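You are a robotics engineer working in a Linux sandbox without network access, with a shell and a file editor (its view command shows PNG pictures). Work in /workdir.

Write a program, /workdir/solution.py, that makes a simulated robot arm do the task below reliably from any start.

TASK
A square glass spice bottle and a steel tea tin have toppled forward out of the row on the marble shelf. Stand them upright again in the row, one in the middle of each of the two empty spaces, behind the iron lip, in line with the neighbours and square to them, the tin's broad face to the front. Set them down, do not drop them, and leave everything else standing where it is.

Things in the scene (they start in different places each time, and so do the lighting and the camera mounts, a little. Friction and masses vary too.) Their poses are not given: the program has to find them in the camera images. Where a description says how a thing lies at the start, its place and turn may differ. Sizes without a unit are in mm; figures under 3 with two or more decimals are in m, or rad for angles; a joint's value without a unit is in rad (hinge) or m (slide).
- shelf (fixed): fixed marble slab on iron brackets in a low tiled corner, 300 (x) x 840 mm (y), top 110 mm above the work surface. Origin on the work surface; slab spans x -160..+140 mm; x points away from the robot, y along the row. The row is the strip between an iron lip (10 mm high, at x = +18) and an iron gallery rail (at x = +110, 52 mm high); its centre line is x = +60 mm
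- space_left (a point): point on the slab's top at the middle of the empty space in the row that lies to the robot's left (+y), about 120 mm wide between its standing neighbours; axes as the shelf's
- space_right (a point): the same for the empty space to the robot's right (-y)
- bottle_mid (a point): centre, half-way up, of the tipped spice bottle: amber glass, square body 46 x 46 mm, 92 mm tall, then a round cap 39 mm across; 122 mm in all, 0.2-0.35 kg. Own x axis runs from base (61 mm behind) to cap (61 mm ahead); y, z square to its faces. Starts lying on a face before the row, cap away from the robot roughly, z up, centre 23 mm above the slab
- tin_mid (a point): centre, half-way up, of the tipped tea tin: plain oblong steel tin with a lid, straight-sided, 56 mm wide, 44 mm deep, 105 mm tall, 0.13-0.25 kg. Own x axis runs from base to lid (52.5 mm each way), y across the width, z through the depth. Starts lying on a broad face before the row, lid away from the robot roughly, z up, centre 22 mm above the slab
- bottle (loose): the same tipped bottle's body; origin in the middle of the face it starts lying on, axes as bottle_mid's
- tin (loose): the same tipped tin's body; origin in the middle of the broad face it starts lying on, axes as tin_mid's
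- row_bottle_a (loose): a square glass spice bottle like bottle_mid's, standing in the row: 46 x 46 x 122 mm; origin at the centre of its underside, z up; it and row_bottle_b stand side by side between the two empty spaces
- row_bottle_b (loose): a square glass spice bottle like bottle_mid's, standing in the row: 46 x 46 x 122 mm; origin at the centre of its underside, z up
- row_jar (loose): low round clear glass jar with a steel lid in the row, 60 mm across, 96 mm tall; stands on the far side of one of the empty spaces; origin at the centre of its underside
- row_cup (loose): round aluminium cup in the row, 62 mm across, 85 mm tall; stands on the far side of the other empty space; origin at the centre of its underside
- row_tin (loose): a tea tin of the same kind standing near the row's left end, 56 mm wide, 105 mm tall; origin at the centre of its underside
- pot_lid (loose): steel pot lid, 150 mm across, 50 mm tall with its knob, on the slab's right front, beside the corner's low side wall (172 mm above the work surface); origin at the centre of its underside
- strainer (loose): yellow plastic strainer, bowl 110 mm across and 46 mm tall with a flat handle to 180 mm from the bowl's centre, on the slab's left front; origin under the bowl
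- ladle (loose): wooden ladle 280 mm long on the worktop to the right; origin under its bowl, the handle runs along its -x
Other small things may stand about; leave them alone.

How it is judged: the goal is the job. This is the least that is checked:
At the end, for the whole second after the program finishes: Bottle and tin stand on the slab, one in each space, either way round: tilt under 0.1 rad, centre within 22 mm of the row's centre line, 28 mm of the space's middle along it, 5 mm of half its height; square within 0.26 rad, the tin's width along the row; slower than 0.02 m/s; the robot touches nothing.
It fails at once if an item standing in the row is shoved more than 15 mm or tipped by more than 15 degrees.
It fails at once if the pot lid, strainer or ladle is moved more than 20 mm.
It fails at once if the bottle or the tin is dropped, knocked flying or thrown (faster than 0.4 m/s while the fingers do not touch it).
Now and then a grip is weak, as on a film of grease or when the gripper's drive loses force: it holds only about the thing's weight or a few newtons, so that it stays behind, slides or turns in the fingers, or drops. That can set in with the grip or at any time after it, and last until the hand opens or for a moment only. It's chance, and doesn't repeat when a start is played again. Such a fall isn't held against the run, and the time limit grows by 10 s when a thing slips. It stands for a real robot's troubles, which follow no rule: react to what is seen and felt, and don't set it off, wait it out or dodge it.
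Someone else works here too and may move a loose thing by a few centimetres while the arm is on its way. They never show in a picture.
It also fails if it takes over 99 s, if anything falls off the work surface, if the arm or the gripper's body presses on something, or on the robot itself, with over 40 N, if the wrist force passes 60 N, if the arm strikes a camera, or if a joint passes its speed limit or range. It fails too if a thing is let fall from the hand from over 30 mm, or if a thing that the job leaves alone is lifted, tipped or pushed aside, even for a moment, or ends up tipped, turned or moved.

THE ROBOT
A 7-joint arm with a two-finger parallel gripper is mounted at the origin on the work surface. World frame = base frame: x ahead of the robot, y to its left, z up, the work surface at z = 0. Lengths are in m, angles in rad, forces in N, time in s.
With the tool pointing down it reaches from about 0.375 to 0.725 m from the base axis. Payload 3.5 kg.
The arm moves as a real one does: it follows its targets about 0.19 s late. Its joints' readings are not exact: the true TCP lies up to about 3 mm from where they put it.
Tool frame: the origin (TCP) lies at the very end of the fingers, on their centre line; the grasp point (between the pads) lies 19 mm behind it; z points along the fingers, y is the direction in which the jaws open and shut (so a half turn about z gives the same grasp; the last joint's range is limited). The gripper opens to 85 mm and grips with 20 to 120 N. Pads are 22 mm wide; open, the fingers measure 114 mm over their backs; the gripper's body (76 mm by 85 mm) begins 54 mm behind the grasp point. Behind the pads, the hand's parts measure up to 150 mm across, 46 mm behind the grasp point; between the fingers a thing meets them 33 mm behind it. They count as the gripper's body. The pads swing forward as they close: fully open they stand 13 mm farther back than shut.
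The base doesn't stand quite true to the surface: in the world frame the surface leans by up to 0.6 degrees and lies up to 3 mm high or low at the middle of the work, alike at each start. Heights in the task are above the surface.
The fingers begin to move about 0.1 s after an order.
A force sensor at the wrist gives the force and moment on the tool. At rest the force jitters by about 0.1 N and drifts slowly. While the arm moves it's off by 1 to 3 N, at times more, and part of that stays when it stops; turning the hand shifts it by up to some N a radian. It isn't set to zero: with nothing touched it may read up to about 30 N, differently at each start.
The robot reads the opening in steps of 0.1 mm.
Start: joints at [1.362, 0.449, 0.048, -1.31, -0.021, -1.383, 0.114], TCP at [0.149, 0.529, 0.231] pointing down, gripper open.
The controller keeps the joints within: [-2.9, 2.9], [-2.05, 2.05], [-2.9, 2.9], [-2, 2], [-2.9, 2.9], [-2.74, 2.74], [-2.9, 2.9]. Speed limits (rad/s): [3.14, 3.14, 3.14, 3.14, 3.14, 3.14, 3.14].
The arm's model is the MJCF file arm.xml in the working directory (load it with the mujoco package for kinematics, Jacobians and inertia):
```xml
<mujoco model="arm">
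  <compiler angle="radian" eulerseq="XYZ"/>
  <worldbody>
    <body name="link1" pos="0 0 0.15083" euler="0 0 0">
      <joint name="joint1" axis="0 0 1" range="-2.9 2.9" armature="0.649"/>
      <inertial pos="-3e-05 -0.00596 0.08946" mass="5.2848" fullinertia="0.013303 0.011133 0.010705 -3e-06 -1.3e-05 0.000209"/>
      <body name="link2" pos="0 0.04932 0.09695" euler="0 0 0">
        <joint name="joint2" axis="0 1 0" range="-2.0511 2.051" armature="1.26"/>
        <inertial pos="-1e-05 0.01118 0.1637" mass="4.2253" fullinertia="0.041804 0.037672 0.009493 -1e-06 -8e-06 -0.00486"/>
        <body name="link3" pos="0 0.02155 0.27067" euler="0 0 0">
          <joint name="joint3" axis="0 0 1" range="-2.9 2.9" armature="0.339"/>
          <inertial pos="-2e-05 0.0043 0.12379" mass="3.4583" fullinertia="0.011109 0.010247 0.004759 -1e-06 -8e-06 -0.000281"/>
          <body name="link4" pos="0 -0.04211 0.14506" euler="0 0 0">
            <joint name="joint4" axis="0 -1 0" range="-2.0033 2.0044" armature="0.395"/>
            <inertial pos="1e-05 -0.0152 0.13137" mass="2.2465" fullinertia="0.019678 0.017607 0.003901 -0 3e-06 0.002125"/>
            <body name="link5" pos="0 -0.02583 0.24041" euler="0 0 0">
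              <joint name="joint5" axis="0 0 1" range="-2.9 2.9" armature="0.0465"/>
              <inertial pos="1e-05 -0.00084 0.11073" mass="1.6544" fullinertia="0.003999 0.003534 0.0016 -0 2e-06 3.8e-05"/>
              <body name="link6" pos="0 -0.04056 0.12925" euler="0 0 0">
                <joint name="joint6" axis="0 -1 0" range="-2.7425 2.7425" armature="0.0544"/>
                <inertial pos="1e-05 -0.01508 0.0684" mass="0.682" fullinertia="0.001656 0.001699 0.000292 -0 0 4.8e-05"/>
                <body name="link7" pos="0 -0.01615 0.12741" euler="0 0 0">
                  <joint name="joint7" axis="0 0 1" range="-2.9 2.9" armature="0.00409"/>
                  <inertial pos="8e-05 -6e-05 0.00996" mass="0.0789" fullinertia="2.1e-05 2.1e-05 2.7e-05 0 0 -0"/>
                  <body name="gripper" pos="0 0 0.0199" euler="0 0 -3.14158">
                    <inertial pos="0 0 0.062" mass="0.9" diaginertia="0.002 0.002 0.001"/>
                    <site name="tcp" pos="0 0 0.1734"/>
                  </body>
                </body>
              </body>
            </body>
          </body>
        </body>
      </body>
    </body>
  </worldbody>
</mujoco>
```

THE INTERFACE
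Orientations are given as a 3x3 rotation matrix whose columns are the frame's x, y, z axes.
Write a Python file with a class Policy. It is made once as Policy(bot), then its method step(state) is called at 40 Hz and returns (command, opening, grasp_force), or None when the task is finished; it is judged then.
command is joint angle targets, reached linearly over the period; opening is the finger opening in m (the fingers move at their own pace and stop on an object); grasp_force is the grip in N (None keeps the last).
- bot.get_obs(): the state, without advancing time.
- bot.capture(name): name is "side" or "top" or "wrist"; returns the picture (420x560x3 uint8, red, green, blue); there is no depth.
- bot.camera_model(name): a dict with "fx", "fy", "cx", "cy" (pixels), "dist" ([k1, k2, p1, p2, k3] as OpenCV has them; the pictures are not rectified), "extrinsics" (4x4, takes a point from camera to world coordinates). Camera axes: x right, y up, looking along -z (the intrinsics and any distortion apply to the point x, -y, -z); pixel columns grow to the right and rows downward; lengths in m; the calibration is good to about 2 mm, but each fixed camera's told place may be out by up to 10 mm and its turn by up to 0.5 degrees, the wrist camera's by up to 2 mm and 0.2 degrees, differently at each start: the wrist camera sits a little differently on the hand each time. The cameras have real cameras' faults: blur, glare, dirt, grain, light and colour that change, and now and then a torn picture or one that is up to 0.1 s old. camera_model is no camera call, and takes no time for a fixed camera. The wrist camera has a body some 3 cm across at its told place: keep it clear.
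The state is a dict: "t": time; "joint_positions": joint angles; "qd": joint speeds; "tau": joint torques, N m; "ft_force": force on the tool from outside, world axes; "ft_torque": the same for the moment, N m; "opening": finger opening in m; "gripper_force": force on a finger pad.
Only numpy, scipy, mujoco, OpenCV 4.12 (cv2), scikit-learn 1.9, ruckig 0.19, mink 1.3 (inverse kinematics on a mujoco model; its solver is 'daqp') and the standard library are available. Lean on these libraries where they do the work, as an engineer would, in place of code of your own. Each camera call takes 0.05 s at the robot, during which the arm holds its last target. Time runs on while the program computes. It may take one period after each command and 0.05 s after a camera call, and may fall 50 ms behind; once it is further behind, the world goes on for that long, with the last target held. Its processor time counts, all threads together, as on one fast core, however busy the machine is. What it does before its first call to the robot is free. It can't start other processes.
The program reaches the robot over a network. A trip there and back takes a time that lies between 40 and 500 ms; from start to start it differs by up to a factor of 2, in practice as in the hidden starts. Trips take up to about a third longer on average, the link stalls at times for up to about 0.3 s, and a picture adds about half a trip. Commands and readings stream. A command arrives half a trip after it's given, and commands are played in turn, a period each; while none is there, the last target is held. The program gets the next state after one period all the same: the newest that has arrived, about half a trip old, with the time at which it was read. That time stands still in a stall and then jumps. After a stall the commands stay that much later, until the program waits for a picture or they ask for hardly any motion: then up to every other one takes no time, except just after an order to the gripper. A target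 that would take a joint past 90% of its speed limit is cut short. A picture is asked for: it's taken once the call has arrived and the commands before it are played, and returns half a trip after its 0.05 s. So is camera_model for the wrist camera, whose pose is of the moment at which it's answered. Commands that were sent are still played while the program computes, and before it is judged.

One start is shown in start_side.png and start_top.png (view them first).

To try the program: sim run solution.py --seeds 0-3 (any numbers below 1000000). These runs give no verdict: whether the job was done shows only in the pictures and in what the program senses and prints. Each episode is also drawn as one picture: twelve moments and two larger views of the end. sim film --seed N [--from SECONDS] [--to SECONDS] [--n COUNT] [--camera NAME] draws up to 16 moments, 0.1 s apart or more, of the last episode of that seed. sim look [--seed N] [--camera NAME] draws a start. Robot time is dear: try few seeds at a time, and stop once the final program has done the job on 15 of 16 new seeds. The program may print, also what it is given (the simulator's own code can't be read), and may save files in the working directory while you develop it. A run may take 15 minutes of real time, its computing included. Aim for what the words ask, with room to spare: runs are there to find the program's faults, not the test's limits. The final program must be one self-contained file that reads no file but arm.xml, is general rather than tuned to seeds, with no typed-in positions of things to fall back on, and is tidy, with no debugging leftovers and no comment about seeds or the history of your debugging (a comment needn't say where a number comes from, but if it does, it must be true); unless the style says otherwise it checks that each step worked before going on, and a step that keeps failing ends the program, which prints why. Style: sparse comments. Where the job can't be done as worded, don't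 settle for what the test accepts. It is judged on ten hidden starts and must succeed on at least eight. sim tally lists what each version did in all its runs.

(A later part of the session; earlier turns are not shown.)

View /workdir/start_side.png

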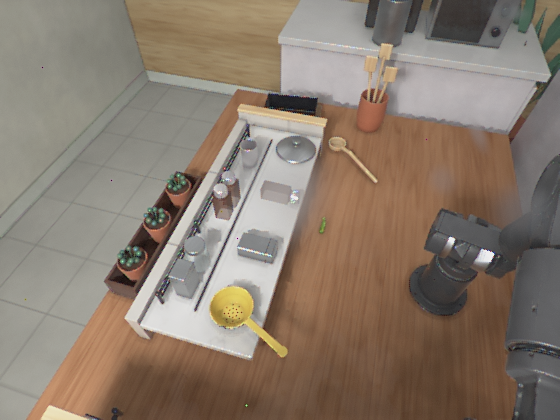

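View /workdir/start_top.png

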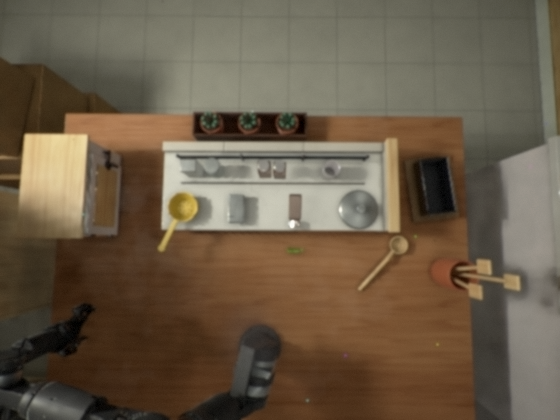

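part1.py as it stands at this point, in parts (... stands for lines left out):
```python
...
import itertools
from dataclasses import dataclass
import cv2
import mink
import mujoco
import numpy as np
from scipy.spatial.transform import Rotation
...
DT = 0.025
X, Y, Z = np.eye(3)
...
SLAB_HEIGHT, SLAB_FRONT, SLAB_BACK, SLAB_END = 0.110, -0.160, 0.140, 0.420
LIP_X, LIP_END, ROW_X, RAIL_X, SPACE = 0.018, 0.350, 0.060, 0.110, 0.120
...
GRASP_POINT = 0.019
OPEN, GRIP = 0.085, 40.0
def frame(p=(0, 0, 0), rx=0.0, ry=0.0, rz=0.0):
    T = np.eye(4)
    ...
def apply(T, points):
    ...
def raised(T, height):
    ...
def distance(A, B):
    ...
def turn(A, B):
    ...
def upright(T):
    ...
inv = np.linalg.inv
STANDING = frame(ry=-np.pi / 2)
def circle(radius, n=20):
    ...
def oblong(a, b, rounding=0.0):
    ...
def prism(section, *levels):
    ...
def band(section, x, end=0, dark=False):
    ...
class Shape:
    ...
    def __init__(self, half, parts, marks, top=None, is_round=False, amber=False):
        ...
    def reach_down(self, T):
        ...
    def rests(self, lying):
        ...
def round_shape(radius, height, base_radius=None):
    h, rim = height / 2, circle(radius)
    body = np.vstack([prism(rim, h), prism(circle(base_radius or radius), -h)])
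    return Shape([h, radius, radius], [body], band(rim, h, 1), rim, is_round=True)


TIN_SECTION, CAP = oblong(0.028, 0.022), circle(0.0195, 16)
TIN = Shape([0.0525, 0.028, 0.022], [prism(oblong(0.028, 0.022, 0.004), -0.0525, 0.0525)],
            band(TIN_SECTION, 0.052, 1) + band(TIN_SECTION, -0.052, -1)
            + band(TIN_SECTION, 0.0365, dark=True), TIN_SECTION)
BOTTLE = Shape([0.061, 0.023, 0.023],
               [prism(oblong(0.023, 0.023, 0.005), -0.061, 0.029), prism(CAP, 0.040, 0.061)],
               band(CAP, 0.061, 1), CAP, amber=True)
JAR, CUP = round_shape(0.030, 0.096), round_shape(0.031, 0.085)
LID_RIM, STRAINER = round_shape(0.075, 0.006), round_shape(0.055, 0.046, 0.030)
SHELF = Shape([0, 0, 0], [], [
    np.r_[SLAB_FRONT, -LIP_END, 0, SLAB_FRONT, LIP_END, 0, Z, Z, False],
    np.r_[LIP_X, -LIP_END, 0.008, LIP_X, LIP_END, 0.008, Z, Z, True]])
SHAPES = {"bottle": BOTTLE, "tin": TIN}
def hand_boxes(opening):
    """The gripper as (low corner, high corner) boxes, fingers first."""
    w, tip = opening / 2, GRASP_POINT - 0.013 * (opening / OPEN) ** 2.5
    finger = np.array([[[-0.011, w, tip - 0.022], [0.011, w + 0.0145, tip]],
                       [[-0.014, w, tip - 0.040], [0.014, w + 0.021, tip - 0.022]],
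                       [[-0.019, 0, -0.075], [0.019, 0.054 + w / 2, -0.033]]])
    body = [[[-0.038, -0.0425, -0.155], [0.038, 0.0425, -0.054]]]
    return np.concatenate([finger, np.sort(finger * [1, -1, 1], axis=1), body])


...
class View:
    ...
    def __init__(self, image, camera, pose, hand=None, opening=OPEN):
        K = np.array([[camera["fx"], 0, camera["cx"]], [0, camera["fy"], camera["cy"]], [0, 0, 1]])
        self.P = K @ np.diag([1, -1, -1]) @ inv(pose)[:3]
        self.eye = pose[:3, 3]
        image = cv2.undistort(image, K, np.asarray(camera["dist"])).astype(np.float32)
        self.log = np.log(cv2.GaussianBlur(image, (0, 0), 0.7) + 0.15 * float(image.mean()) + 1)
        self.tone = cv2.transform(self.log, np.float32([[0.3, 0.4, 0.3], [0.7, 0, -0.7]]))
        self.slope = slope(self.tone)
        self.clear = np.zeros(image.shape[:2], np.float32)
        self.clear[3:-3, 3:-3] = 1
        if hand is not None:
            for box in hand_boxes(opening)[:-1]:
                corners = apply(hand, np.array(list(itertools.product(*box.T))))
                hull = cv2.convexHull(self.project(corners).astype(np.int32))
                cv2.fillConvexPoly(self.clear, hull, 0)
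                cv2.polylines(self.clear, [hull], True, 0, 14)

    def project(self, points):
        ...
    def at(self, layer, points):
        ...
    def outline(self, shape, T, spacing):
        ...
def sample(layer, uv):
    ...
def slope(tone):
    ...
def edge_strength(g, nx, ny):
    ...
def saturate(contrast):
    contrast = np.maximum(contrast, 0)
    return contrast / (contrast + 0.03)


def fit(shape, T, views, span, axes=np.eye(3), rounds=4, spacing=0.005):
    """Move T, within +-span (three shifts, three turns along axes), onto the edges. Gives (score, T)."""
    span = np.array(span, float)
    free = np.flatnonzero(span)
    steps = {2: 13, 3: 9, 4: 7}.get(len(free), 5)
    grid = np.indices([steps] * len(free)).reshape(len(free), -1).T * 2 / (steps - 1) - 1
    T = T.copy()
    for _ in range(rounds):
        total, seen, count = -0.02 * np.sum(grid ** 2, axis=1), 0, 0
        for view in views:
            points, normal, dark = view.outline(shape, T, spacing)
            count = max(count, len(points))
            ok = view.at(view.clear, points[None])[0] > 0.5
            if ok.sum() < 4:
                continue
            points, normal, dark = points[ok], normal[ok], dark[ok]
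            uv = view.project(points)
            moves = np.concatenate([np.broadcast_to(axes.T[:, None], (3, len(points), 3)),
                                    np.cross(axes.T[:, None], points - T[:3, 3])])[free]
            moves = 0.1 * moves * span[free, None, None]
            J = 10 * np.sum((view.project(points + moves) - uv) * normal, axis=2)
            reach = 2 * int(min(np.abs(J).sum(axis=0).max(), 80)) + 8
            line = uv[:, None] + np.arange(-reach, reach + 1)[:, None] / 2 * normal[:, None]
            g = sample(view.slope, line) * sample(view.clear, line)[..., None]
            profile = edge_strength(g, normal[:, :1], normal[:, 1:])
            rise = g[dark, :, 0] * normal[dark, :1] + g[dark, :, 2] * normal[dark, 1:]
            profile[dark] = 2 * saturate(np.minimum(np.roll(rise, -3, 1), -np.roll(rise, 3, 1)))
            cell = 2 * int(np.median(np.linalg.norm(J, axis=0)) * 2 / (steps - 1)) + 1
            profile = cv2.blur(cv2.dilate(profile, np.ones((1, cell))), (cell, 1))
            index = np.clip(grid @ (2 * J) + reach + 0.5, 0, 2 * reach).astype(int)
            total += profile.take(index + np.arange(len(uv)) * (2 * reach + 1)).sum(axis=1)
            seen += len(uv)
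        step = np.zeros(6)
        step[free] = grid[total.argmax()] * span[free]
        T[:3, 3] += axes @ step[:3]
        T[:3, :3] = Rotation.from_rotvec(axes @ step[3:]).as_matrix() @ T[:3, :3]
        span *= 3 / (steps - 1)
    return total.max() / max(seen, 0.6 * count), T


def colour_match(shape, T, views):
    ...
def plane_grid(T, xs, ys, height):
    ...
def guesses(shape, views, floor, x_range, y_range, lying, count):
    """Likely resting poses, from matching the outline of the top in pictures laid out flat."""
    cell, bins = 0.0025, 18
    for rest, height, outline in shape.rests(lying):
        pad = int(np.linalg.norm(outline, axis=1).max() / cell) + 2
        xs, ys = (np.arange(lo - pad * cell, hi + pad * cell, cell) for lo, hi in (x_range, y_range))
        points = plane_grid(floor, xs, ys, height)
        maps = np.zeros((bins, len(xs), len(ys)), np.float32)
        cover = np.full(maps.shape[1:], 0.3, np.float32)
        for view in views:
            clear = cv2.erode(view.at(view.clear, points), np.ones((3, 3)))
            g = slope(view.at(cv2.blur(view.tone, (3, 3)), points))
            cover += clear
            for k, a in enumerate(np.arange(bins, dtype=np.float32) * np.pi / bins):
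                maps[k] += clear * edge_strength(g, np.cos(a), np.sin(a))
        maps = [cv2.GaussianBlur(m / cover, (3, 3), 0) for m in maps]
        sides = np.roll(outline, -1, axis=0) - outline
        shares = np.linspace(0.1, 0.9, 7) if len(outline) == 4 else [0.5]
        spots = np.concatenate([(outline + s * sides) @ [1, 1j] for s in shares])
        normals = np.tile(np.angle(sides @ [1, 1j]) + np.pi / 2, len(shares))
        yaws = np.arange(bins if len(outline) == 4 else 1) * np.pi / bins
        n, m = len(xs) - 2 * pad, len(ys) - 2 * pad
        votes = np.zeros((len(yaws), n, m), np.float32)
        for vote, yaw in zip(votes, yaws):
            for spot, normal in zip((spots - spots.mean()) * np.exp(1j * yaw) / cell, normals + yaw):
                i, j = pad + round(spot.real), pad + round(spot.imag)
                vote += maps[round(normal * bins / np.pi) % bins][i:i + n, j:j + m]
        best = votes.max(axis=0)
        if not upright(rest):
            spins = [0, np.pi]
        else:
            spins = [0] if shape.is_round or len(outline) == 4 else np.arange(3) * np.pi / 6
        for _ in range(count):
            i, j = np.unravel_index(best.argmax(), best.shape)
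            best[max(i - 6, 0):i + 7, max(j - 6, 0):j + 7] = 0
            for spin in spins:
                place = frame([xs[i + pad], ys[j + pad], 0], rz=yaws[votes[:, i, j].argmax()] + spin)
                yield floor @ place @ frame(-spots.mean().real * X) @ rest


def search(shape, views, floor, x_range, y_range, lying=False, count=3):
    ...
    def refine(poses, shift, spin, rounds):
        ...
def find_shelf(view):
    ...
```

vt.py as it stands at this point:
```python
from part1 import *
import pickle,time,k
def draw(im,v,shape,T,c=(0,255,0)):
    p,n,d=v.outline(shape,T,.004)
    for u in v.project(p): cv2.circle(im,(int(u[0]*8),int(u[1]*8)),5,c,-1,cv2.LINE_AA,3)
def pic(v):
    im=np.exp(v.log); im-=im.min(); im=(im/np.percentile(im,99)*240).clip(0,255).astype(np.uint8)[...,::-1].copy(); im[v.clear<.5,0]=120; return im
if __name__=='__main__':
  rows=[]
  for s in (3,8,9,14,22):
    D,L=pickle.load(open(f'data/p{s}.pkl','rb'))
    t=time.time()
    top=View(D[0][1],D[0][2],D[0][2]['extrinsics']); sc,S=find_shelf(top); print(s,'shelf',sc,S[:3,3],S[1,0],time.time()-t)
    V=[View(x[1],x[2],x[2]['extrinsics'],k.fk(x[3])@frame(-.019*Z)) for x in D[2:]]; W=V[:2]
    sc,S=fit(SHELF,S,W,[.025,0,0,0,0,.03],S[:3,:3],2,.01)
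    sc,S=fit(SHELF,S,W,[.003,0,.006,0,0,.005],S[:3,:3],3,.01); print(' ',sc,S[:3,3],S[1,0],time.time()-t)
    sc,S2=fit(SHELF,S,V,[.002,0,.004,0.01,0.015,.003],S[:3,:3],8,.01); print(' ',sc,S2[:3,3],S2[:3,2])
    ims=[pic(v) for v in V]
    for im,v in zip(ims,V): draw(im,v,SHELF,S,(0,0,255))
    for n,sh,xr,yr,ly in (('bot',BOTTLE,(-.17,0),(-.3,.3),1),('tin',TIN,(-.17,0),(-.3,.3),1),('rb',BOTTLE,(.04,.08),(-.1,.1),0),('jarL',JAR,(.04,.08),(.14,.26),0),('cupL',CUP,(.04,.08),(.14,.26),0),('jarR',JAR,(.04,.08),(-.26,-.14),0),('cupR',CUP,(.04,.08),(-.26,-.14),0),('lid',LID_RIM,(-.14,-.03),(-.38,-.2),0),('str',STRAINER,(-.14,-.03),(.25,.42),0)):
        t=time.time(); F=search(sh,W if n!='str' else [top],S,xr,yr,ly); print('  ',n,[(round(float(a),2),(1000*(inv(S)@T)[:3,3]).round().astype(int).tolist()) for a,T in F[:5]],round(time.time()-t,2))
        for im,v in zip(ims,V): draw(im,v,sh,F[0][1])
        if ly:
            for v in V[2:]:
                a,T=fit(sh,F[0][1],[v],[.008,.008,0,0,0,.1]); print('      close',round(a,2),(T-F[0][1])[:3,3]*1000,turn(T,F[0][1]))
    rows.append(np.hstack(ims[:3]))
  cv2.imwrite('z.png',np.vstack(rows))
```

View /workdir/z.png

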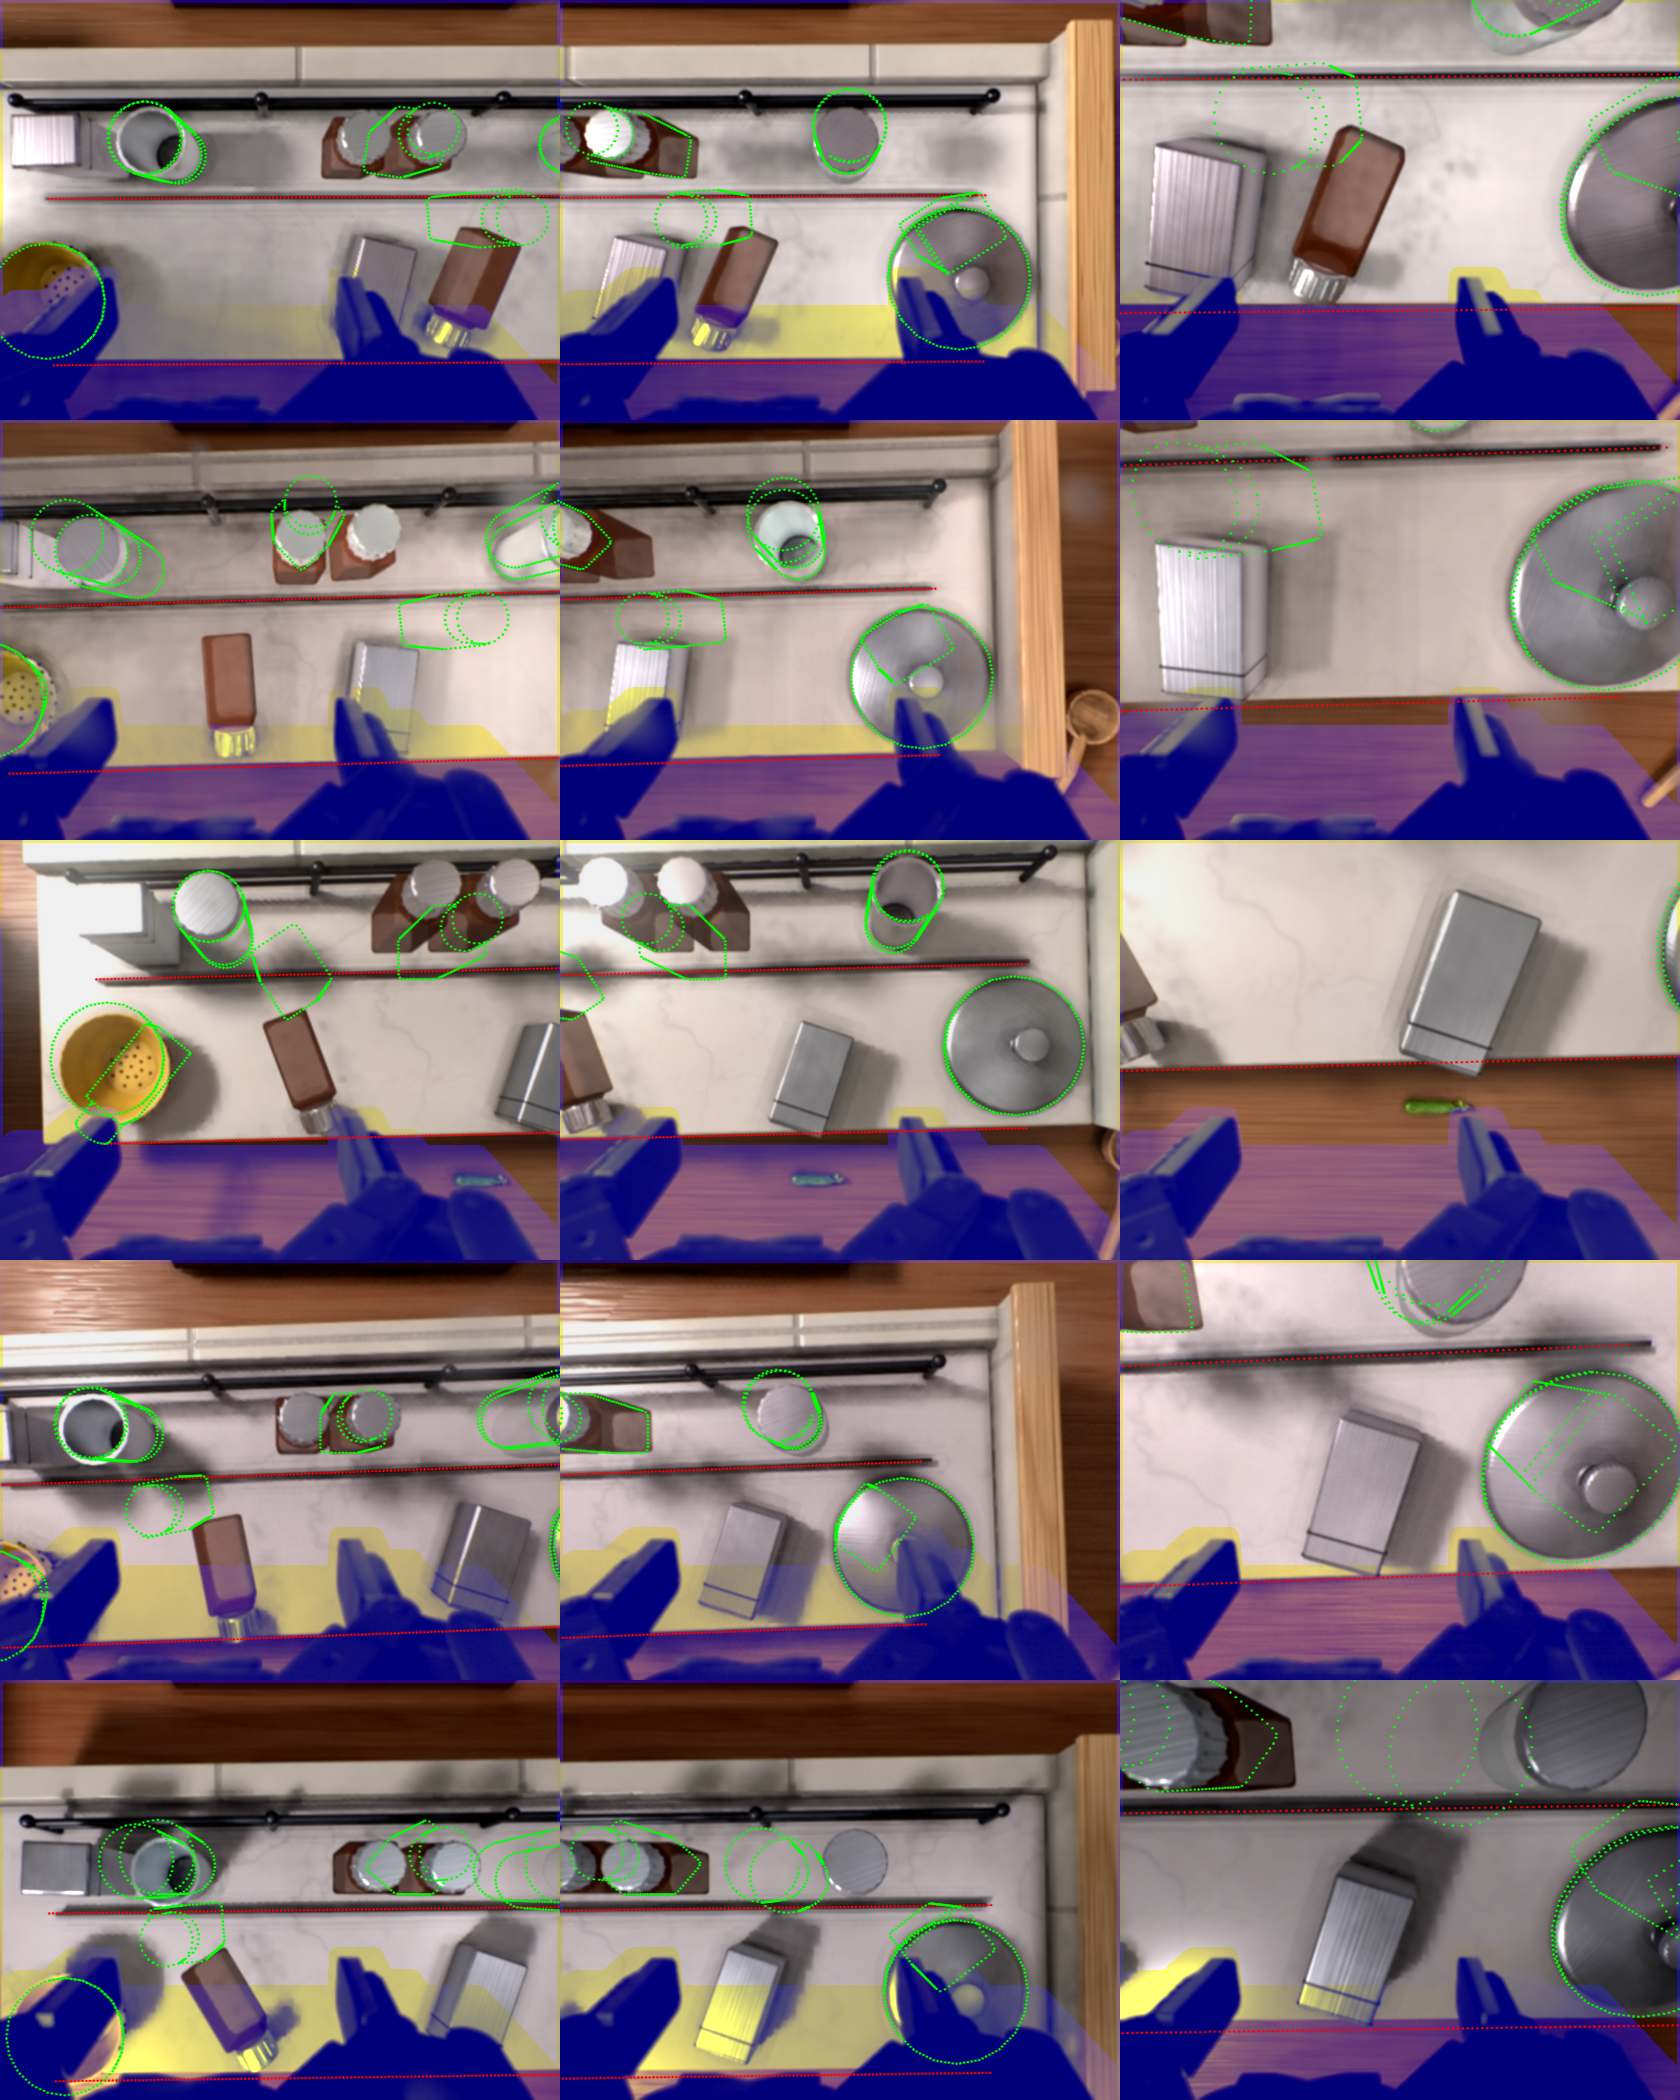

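```bash
cd /workdir; python - <<'E'
s=open('part1.py').read()
s=s.replace("edge_strength(g, np.cos(a), np.sin(a))","edge_strength(g, np.sin(a), np.cos(a))")
s=s.replace("2 * saturate(np.minimum(np.roll(rise","saturate(2 * np.minimum(np.roll(rise")
s=s.replace("contrast + 0.03","contrast + 0.02")
s=s.replace("""[[-0.019, 0, -0.075], [0.019, 0.054 + w / 2, -0.033]]])
    body = [[[-0.038, -0.0425, -0.155], [0.038, 0.0425, -0.054]]]""","""[[-0.019, w, -0.075], [0.019, 0.054 + w / 2, -0.033]]])
    body = [[[-0.019, -w, -0.054], [0.019, w, -0.033]], [[-0.038, -0.0425, -0.155], [0.038, 0.0425, -0.054]]]""")
s=s.replace("""            for box in hand_boxes(opening)[:-1]:
                corners = apply(hand, np.array(list(itertools.product(*box.T))))
                hull = cv2.convexHull(self.project(corners).astype(np.int32))
""","""            for box in hand_boxes(opening)[:6]:
                knuckle = (0.019, np.copysign(0.004, box[0, 1]), -0.056)
                corners = list(itertools.product(*box.T)) + [knuckle] * int(box[1, 2] < -0.03)
                hull = cv2.convexHull(self.project(apply(hand, np.array(corners))).astype(np.int32))
""")
s=s.replace("        if hand is not None:\n","        if hand is not None:\n            self.clear[-32:] = 0\n")
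open('part1.py','w').write(s)
E
python vt.py
```

View /workdir/z.png

```text
3 shelf 0.7021709 [0.5718 0.0257 0.11  ] 0.00999983333416695 0.21012473106384277
  0.9541226452852772 [0.5493 0.0255 0.1053] 0.006191366693685811 0.2892422676086426
  0.9163990162037037 [0.5496 0.0255 0.107 ] [-0.021   0.0074  0.9998]
   bot [(0.81, [-78, -86, 23]), (0.78, [-78, -86, 23]), (0.65, [-49, -98, 23]), (0.33, [-43, -77, 23]), (0.16, [-15, -124, 61])] 0.13
      close 0.81 [-0.7734 -0.6797  0.    ] 0.01772460937497608
      close 0.84 [-0.6445 -2.1992  0.    ] 0.0024414062496967144
   tin [(0.33, [-32, -56, 28]), (0.29, [-32, -67, 22]), (0.29, [-38, -104, 28]), (0.28, [-37, -100, 28]), (0.28, [-37, -104, 28])] 0.16
      close 0.33 [-1.7617  3.3906  0.    ] 0.14980468749999504
      close 0.32 [-0.668  -7.4727  0.    ] 0.15551757812499806
   rb [(0.56, [61, -19, 61]), (0.49, [64, -19, 61]), (0.48, [60, -20, 61]), (0.46, [61, 38, 61]), (0.46, [63, -15, 61])] 0.07
   jarL [(0.63, [62, 213, 48]), (0.56, [49, 205, 48]), (0.4, [45, 184, 48])] 0.01
   cupL [(0.68, [67, 221, 42]), (0.67, [64, 216, 42]), (0.58, [51, 208, 42])] 0.01
   jarR [(0.52, [60, -202, 48]), (0.46, [45, -144, 48]), (0.37, [51, -258, 48])] 0.02
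   cupR [(0.51, [68, -200, 42]), (0.29, [57, -261, 42]), (0.29, [74, -141, 42])] 0.02
   lid [(0.69, [-69, -326, 3]), (0.49, [-57, -334, 3]), (0.48, [-52, -338, 3])] 0.02
   str [(0.77, [-81, 330, 23]), (0.77, [-81, 329, 23]), (0.77, [-80, 328, 23])] 0.01
8 shelf 0.6960164 [0.5899 0.0777 0.11  ] 0.029995500202495962 0.19477009773254395
  0.9321369956687645 [0.5699 0.0771 0.1043] 0.0280431980721763 0.25734496116638184
  0.8974808180067275 [0.5699 0.0771 0.1089] [-0.0377  0.0064  0.9993]
   bot [(0.8, [-79, 106, 23]), (0.67, [-48, 107, 23]), (0.43, [-46, 95, 61]), (0.41, [-41, 99, 61]), (0.38, [-82, 105, 23])] 0.08
      close -0.0 [0. 0. 0.] 0.0
      close 0.84 [ 0.3867 -1.1445  0.    ] 0.0013183593750657476
   tin [(0.24, [-87, 105, 28]), (0.23, [-88, 105, 28]), (0.22, [-35, 100, 22]), (0.22, [-41, 97, 22]), (0.19, [-71, 105, 28])] 0.1
      close -0.0 [0. 0. 0.] 0.0
      close 0.29 [11.4922 -2.125   0.    ] 0.11069335937499483
   rb [(0.59, [60, -25, 61]), (0.57, [60, -25, 61]), (0.57, [61, -23, 61]), (0.42, [57, 35, 61]), (0.33, [58, 33, 61])] 0.05
   jarL [(0.58, [55, 209, 48]), (0.47, [57, 214, 48]), (0.31, [40, 247, 48])] 0.01
   cupL [(0.59, [57, 215, 42]), (0.45, [60, 221, 42]), (0.36, [45, 254, 42])] 0.01
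   jarR [(0.46, [54, -210, 48]), (0.46, [57, -207, 48]), (0.39, [43, -156, 48])] 0.02
   cupR [(0.46, [60, -205, 42]), (0.45, [46, -203, 42]), (0.37, [43, -170, 42])] 0.02
   lid [(0.68, [-76, -328, 3]), (0.62, [-71, -330, 3]), (0.36, [-51, -343, 3])] 0.02
   str [(0.81, [-75, 340, 23]), (0.81, [-75, 340, 23]), (0.75, [-79, 319, 23])] 0.01
9 shelf 0.6541449 [ 0.6489 -0.0205  0.11  ] 0.029995500202495962 0.14080119132995605
  0.7389427593776158 [ 0.6198 -0.0214  0.1032] 0.025075496425556218 0.18256449699401855
  0.8387383243336397 [ 0.6202 -0.0214  0.1013] [0.0204 0.0079 0.9998]
   bot [(0.75, [-87, 130, 23]), (0.69, [-57, 140, 23]), (0.5, [-56, 144, 61]), (0.49, [-55, 144, 61]), (0.41, [-77, 262, 61])] 0.1
      close 0.38 [ 1.625  -0.7148  0.    ] 0.0008789062502764857
      close 0.8 [-1.2422 -1.25    0.    ] 0.0018066406252242827
   tin [(0.63, [-93, -119, 22]), (0.58, [-100, -120, 22]), (0.53, [-98, -117, 28]), (0.49, [-97, -119, 28]), (0.46, [-123, -114, 52])] 0.13
      close 0.64 [-0.8633 -1.9375  0.    ] 0.012402343750057096
      close 0.51 [-3.0313 -5.3242  0.    ] 0.03876953125000707
   rb [(0.61, [62, -30, 61]), (0.59, [63, -29, 61]), (0.44, [62, -32, 61]), (0.42, [62, 30, 61]), (0.39, [63, 30, 61])] 0.07
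   jarL [(0.52, [59, 210, 48]), (0.51, [59, 210, 48]), (0.26, [50, 159, 48])] 0.02
   cupL [(0.53, [63, 212, 42]), (0.42, [75, 221, 42]), (0.27, [53, 155, 42])] 0.02
   jarR [(0.49, [66, -209, 48]), (0.32, [41, -207, 48]), (0.32, [49, -267, 48])] 0.01
   cupR [(0.52, [72, -209, 42]), (0.38, [43, -209, 42]), (0.3, [57, -273, 42])] 0.01
   lid [(0.77, [-70, -336, 3]), (0.76, [-70, -337, 3]), (0.68, [-72, -339, 3])] 0.02
   str [(0.79, [-68, 322, 23]), (0.77, [-66, 319, 23]), (0.58, [-98, 274, 23])] 0.01
14 shelf 0.66920793 [0.5481 0.0915 0.11  ] 0.04997916927067865 0.17911148071289062
  0.8528980618770992 [0.532  0.0907 0.1043] 0.03751072906700755 0.2200617790222168
  0.7678378635753286 [0.532  0.0907 0.1061] [-0.0263  0.0078  0.9996]
   bot [(0.88, [-87, 96, 23]), (0.68, [-54, 101, 23]), (0.35, [-48, 85, 61]), (0.34, [-48, 85, 61]), (0.29, [-33, 87, 61])] 0.09
      close -0.0 [0. 0. 0.] 0.0
      close 0.88 [ 1.0742 -0.9609  0.    ] 0.009374999999989003
   tin [(0.63, [-76, -161, 22]), (0.55, [-76, -161, 22]), (0.47, [-76, -160, 28]), (0.42, [-75, -160, 28]), (0.36, [-45, 102, 28])] 0.12
      close 0.61 [ 5.8242 -2.3008  0.    ] 0.025585937499972494
      close 0.63 [ 4.3516 -4.6875  0.    ] 0.02763671874996339
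   rb [(0.49, [62, -37, 61]), (0.46, [61, -37, 61]), (0.4, [65, -37, 61]), (0.34, [62, 19, 61]), (0.21, [66, 15, 61])] 0.05
   jarL [(0.56, [54, 192, 48]), (0.55, [54, 191, 48]), (0.55, [65, 235, 48])] 0.01
   cupL [(0.62, [59, 200, 42]), (0.54, [55, 193, 42]), (0.52, [66, 240, 42])] 0.01
   jarR [(0.51, [60, -215, 48]), (0.43, [48, -159, 48]), (0.41, [49, -173, 48])] 0.02
   cupR [(0.49, [62, -214, 42]), (0.45, [50, -149, 42]), (0.41, [43, -165, 42])] 0.02
   lid [(0.82, [-75, -328, 3]), (0.76, [-68, -327, 3]), (0.36, [-52, -218, 3])] 0.02
   str [(0.83, [-100, 328, 23]), (0.83, [-98, 329, 23]), (0.82, [-97, 326, 23])] 0.01
22 shelf 0.6030074 [0.5318 0.0213 0.11  ] 0.00999983333416695 0.14925765991210938
  0.6724957695785834 [0.5163 0.0212 0.1178] 0.011503652514124064 0.1887834072113037
  0.6507558444957827 [0.5159 0.0212 0.1151] [-0.053   0.0016  0.9986]
   bot [(0.68, [-84, 155, 23]), (0.54, [-57, 171, 23]), (0.2, [-88, -86, 23]), (0.19, [-43, 153, 61]), (0.16, [-32, 158, 61])] 0.1
      close -0.0 [0. 0. 0.] 0.0
      close 0.58 [ 1.1211 -4.582   0.    ] 0.0007324218753031646
   tin [(0.56, [-2, -144, 52]), (0.45, [2, -119, 28]), (0.41, [-32, -104, 22]), (0.41, [-33, -105, 22]), (0.41, [-8, -117, 28])] 0.13
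      close 0.32 [ 7.6719 -0.6641  0.    ] 0.11933593750000022
      close 0.36 [-9.2187 12.5469  0.    ] 0.05766601562500055
   rb [(0.42, [52, -22, 61]), (0.41, [53, 35, 61]), (0.39, [55, 33, 61]), (0.39, [55, 37, 61]), (0.38, [53, -21, 61])] 0.06
   jarL [(0.68, [53, 207, 48]), (0.59, [58, 228, 48]), (0.51, [55, 191, 48])] 0.01
   cupL [(0.71, [54, 211, 42]), (0.62, [57, 228, 42]), (0.51, [55, 193, 42])] 0.01
   jarR [(0.41, [57, -201, 48]), (0.37, [53, -144, 48]), (0.34, [57, -262, 48])] 0.01
   cupR [(0.54, [64, -208, 42]), (0.43, [55, -200, 42]), (0.36, [56, -141, 42])] 0.02
   lid [(0.64, [-73, -312, 3]), (0.45, [-47, -338, 3]), (0.43, [-62, -310, 3])] 0.02
   str [(0.79, [-97, 310, 23]), (0.78, [-93, 314, 23]), (0.76, [-101, 309, 23])] 0.01
```

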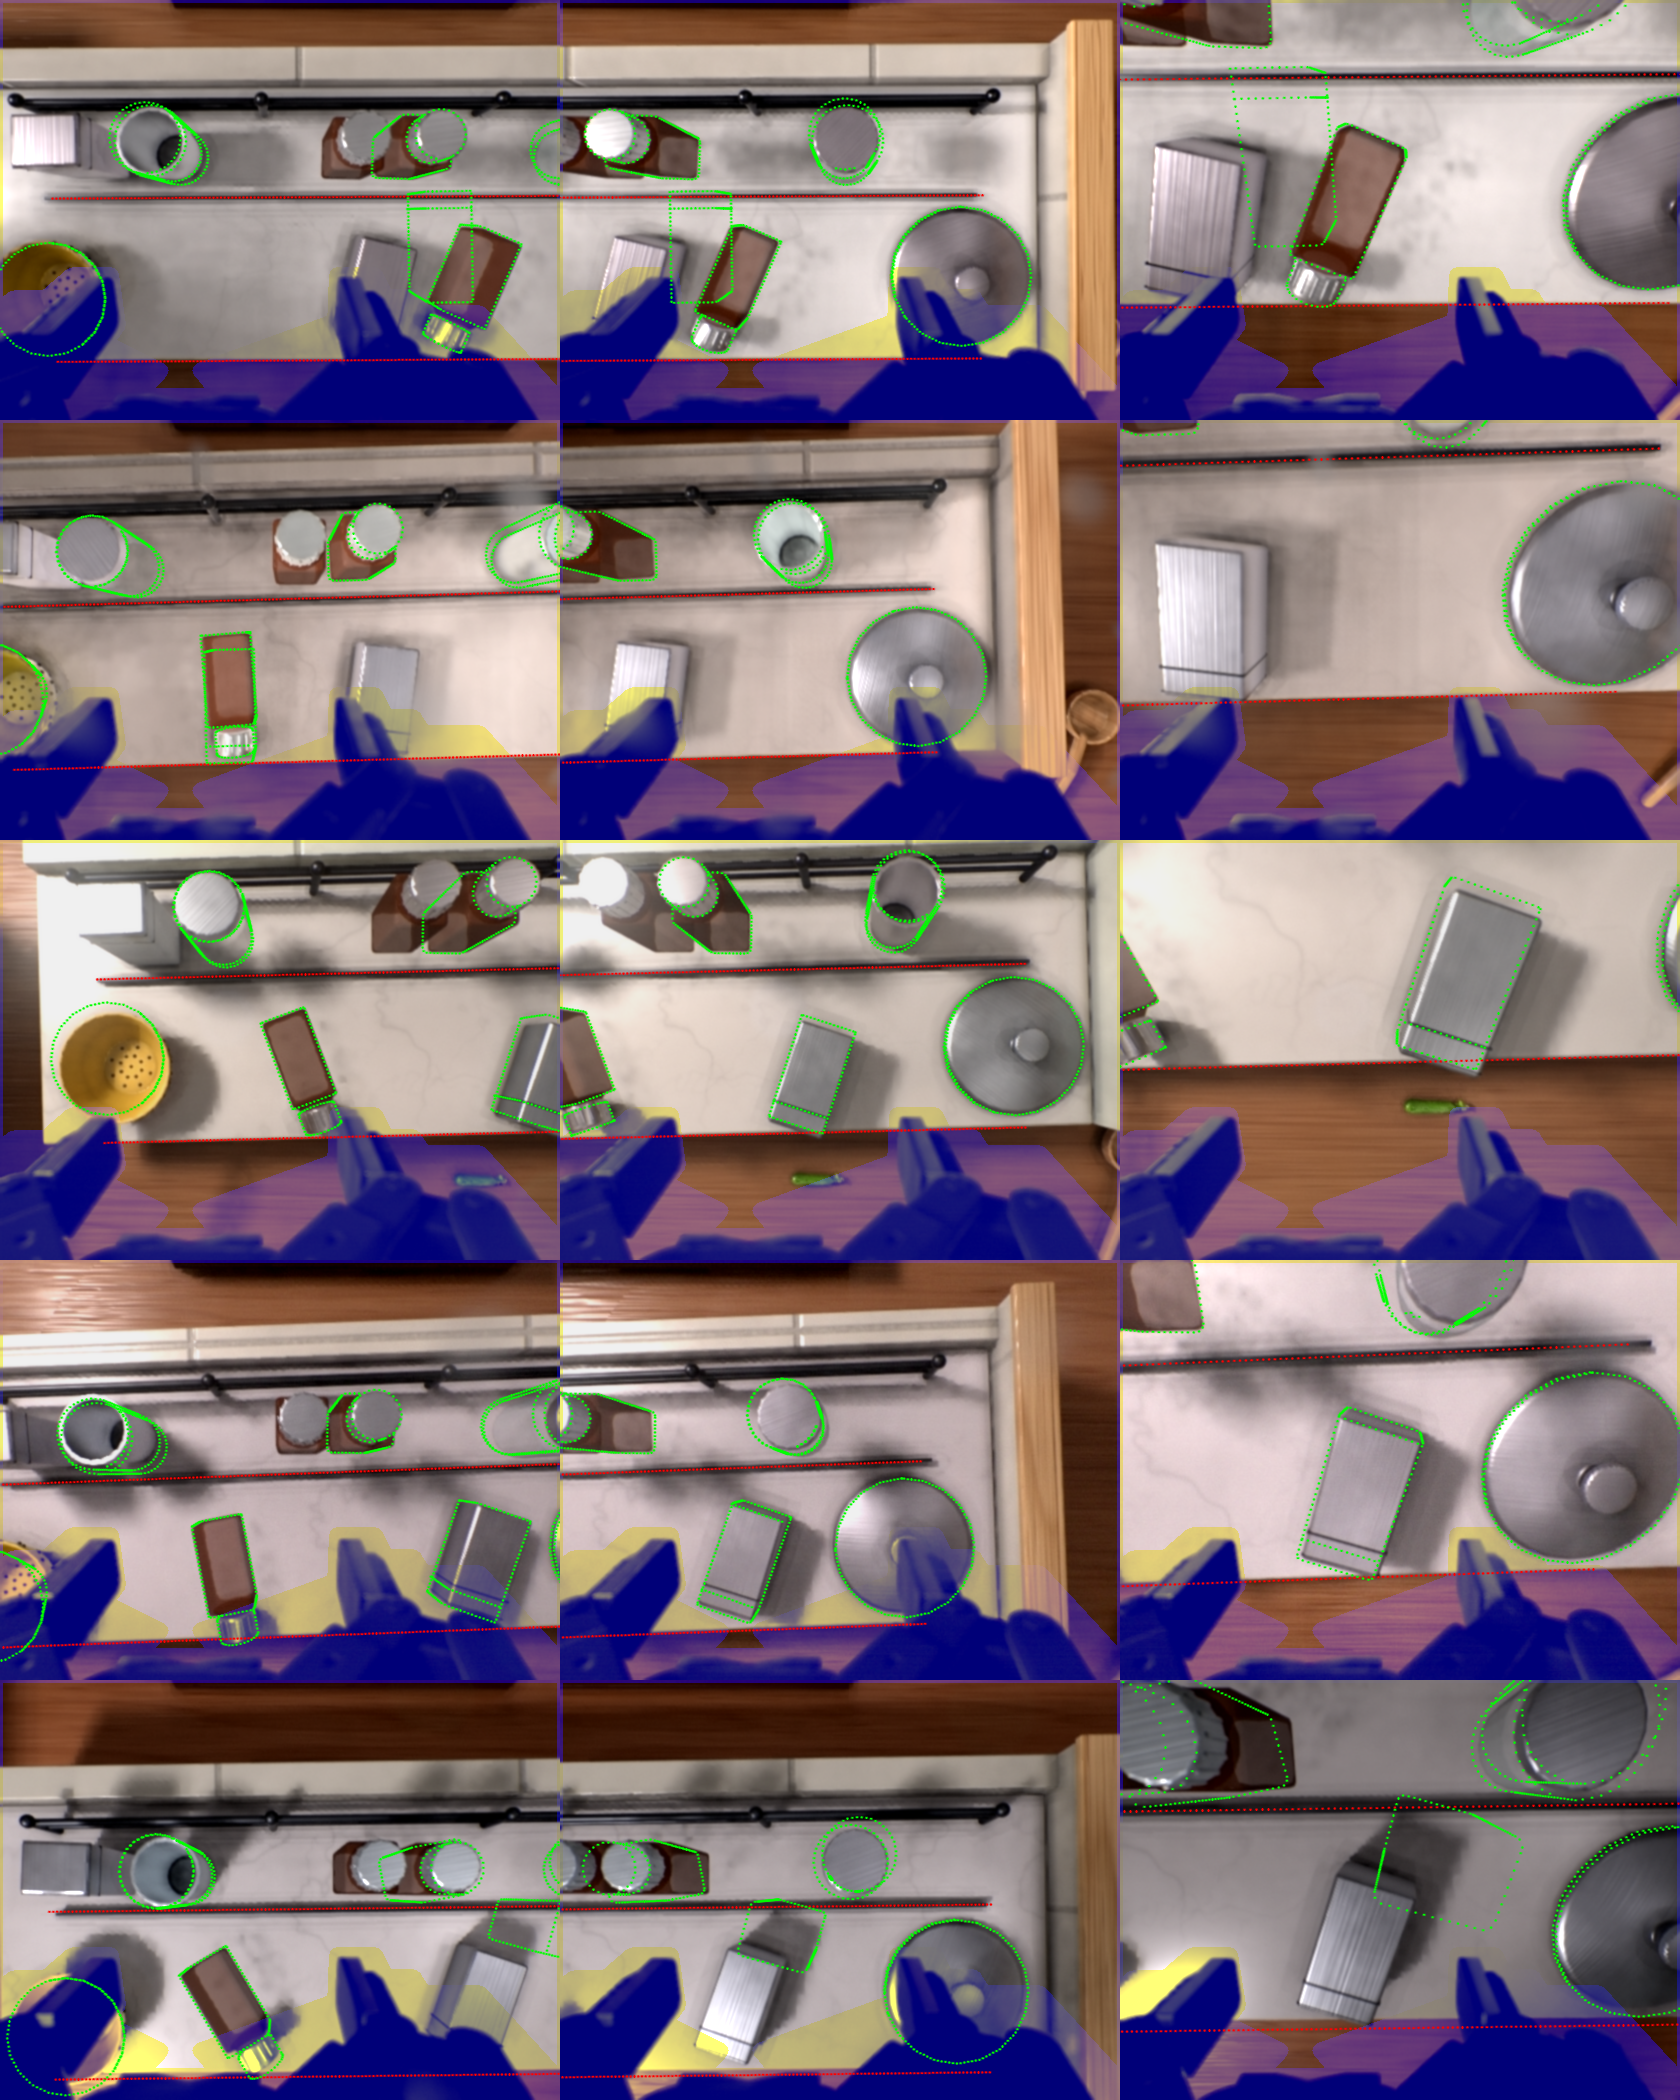

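```bash
cd /workdir; sed -i 's/TIN_SECTION, 0.0365/TIN_SECTION, 0.0325/' part1.py; cat > vt2.py <<'E'
from vt import *
rows=[]
for s,tp in ((9,(-.1,-.12)),(14,(-.076,-.161)),(3,(-.09,0)),(8,(-.09,-.05))):
    D,L=pickle.load(open(f'data/p{s}.pkl','rb'))
    top=View(D[0][1],D[0][2],D[0][2]['extrinsics']); sc,S=find_shelf(top)
    V=[View(x[1],x[2],x[2]['extrinsics'],k.fk(x[3])@frame(-.019*Z)) for x in D[2:]]; W=V[:2]
    sc,S=fit(SHELF,S,W,[.025,0,0,0,0,.03],S[:3,:3],4,.01)
    row=[]
    for sh,xr,yr in ((BOTTLE,(-.17,0),(-.3,.3)),(TIN,(tp[0]-.02,tp[0]+.02),(tp[1]-.02,tp[1]+.02))):
        T=search(sh,V,S,xr,yr,True)[0][1]; sc,T=fit(sh,T,V,[.005,.005,.008,0,0,.05],rounds=6); print(s,sc,T[:3,3],T[2,3]-sh.half[2],fit(sh,T,W,[.005,.005,.008,0,0,.05],rounds=6)[1][:3,3])
        for v in sorted(V,key=lambda v:-v.at(v.clear,apply(T,sh.parts[0])[None]).mean()+v.eye[2]*.5)[:2]:
            c=v.project(T[:3,3]); M=np.float32([[2.5,0,225-2.5*c[0]],[0,2.5,250-2.5*c[1]]]); im=cv2.warpAffine(pic(v),M,(450,500),flags=cv2.INTER_CUBIC)
            for u in v.project(v.outline(sh,T,.004)[0]): cv2.circle(im,tuple((M@[*u,1]).round().astype(int).tolist()),1,(0,255,0),-1)
            row.append(im)
    rows.append(np.hstack(row))
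cv2.imwrite('z.png',np.vstack(rows[:3]))
E
python vt2.py
```

View /workdir/z.png

```text
9 0.7317130434954608 [0.5299 0.106  0.1261] 0.10308333333333336 [0.5304 0.1064 0.129 ]
9 0.723658202258861 [ 0.524  -0.1443  0.1231] 0.10108333333333333 [ 0.524  -0.1443  0.1231]
14 0.9020758496430284 [0.4415 0.1835 0.124 ] 0.10100000000000003 [0.4394 0.1846 0.1178]
14 0.6218361759991364 [ 0.462  -0.0767  0.1243] 0.10233333333333336 [ 0.4631 -0.0737  0.1268]
3 0.8060098040031666 [ 0.4719 -0.0613  0.13  ] 0.10700000000000001 [ 0.4721 -0.0606  0.129 ]
3 0.6053673530715742 [0.4741 0.0322 0.1294] 0.10741666666666669 [0.4703 0.036  0.129 ]
8 0.8162309424082439 [0.4879 0.1804 0.1237] 0.10074999999999998 [0.488  0.1806 0.124 ]
8 0.6042611457645443 [0.4906 0.025  0.1291] 0.10708333333333334 [0.4852 0.0261 0.1304]
```

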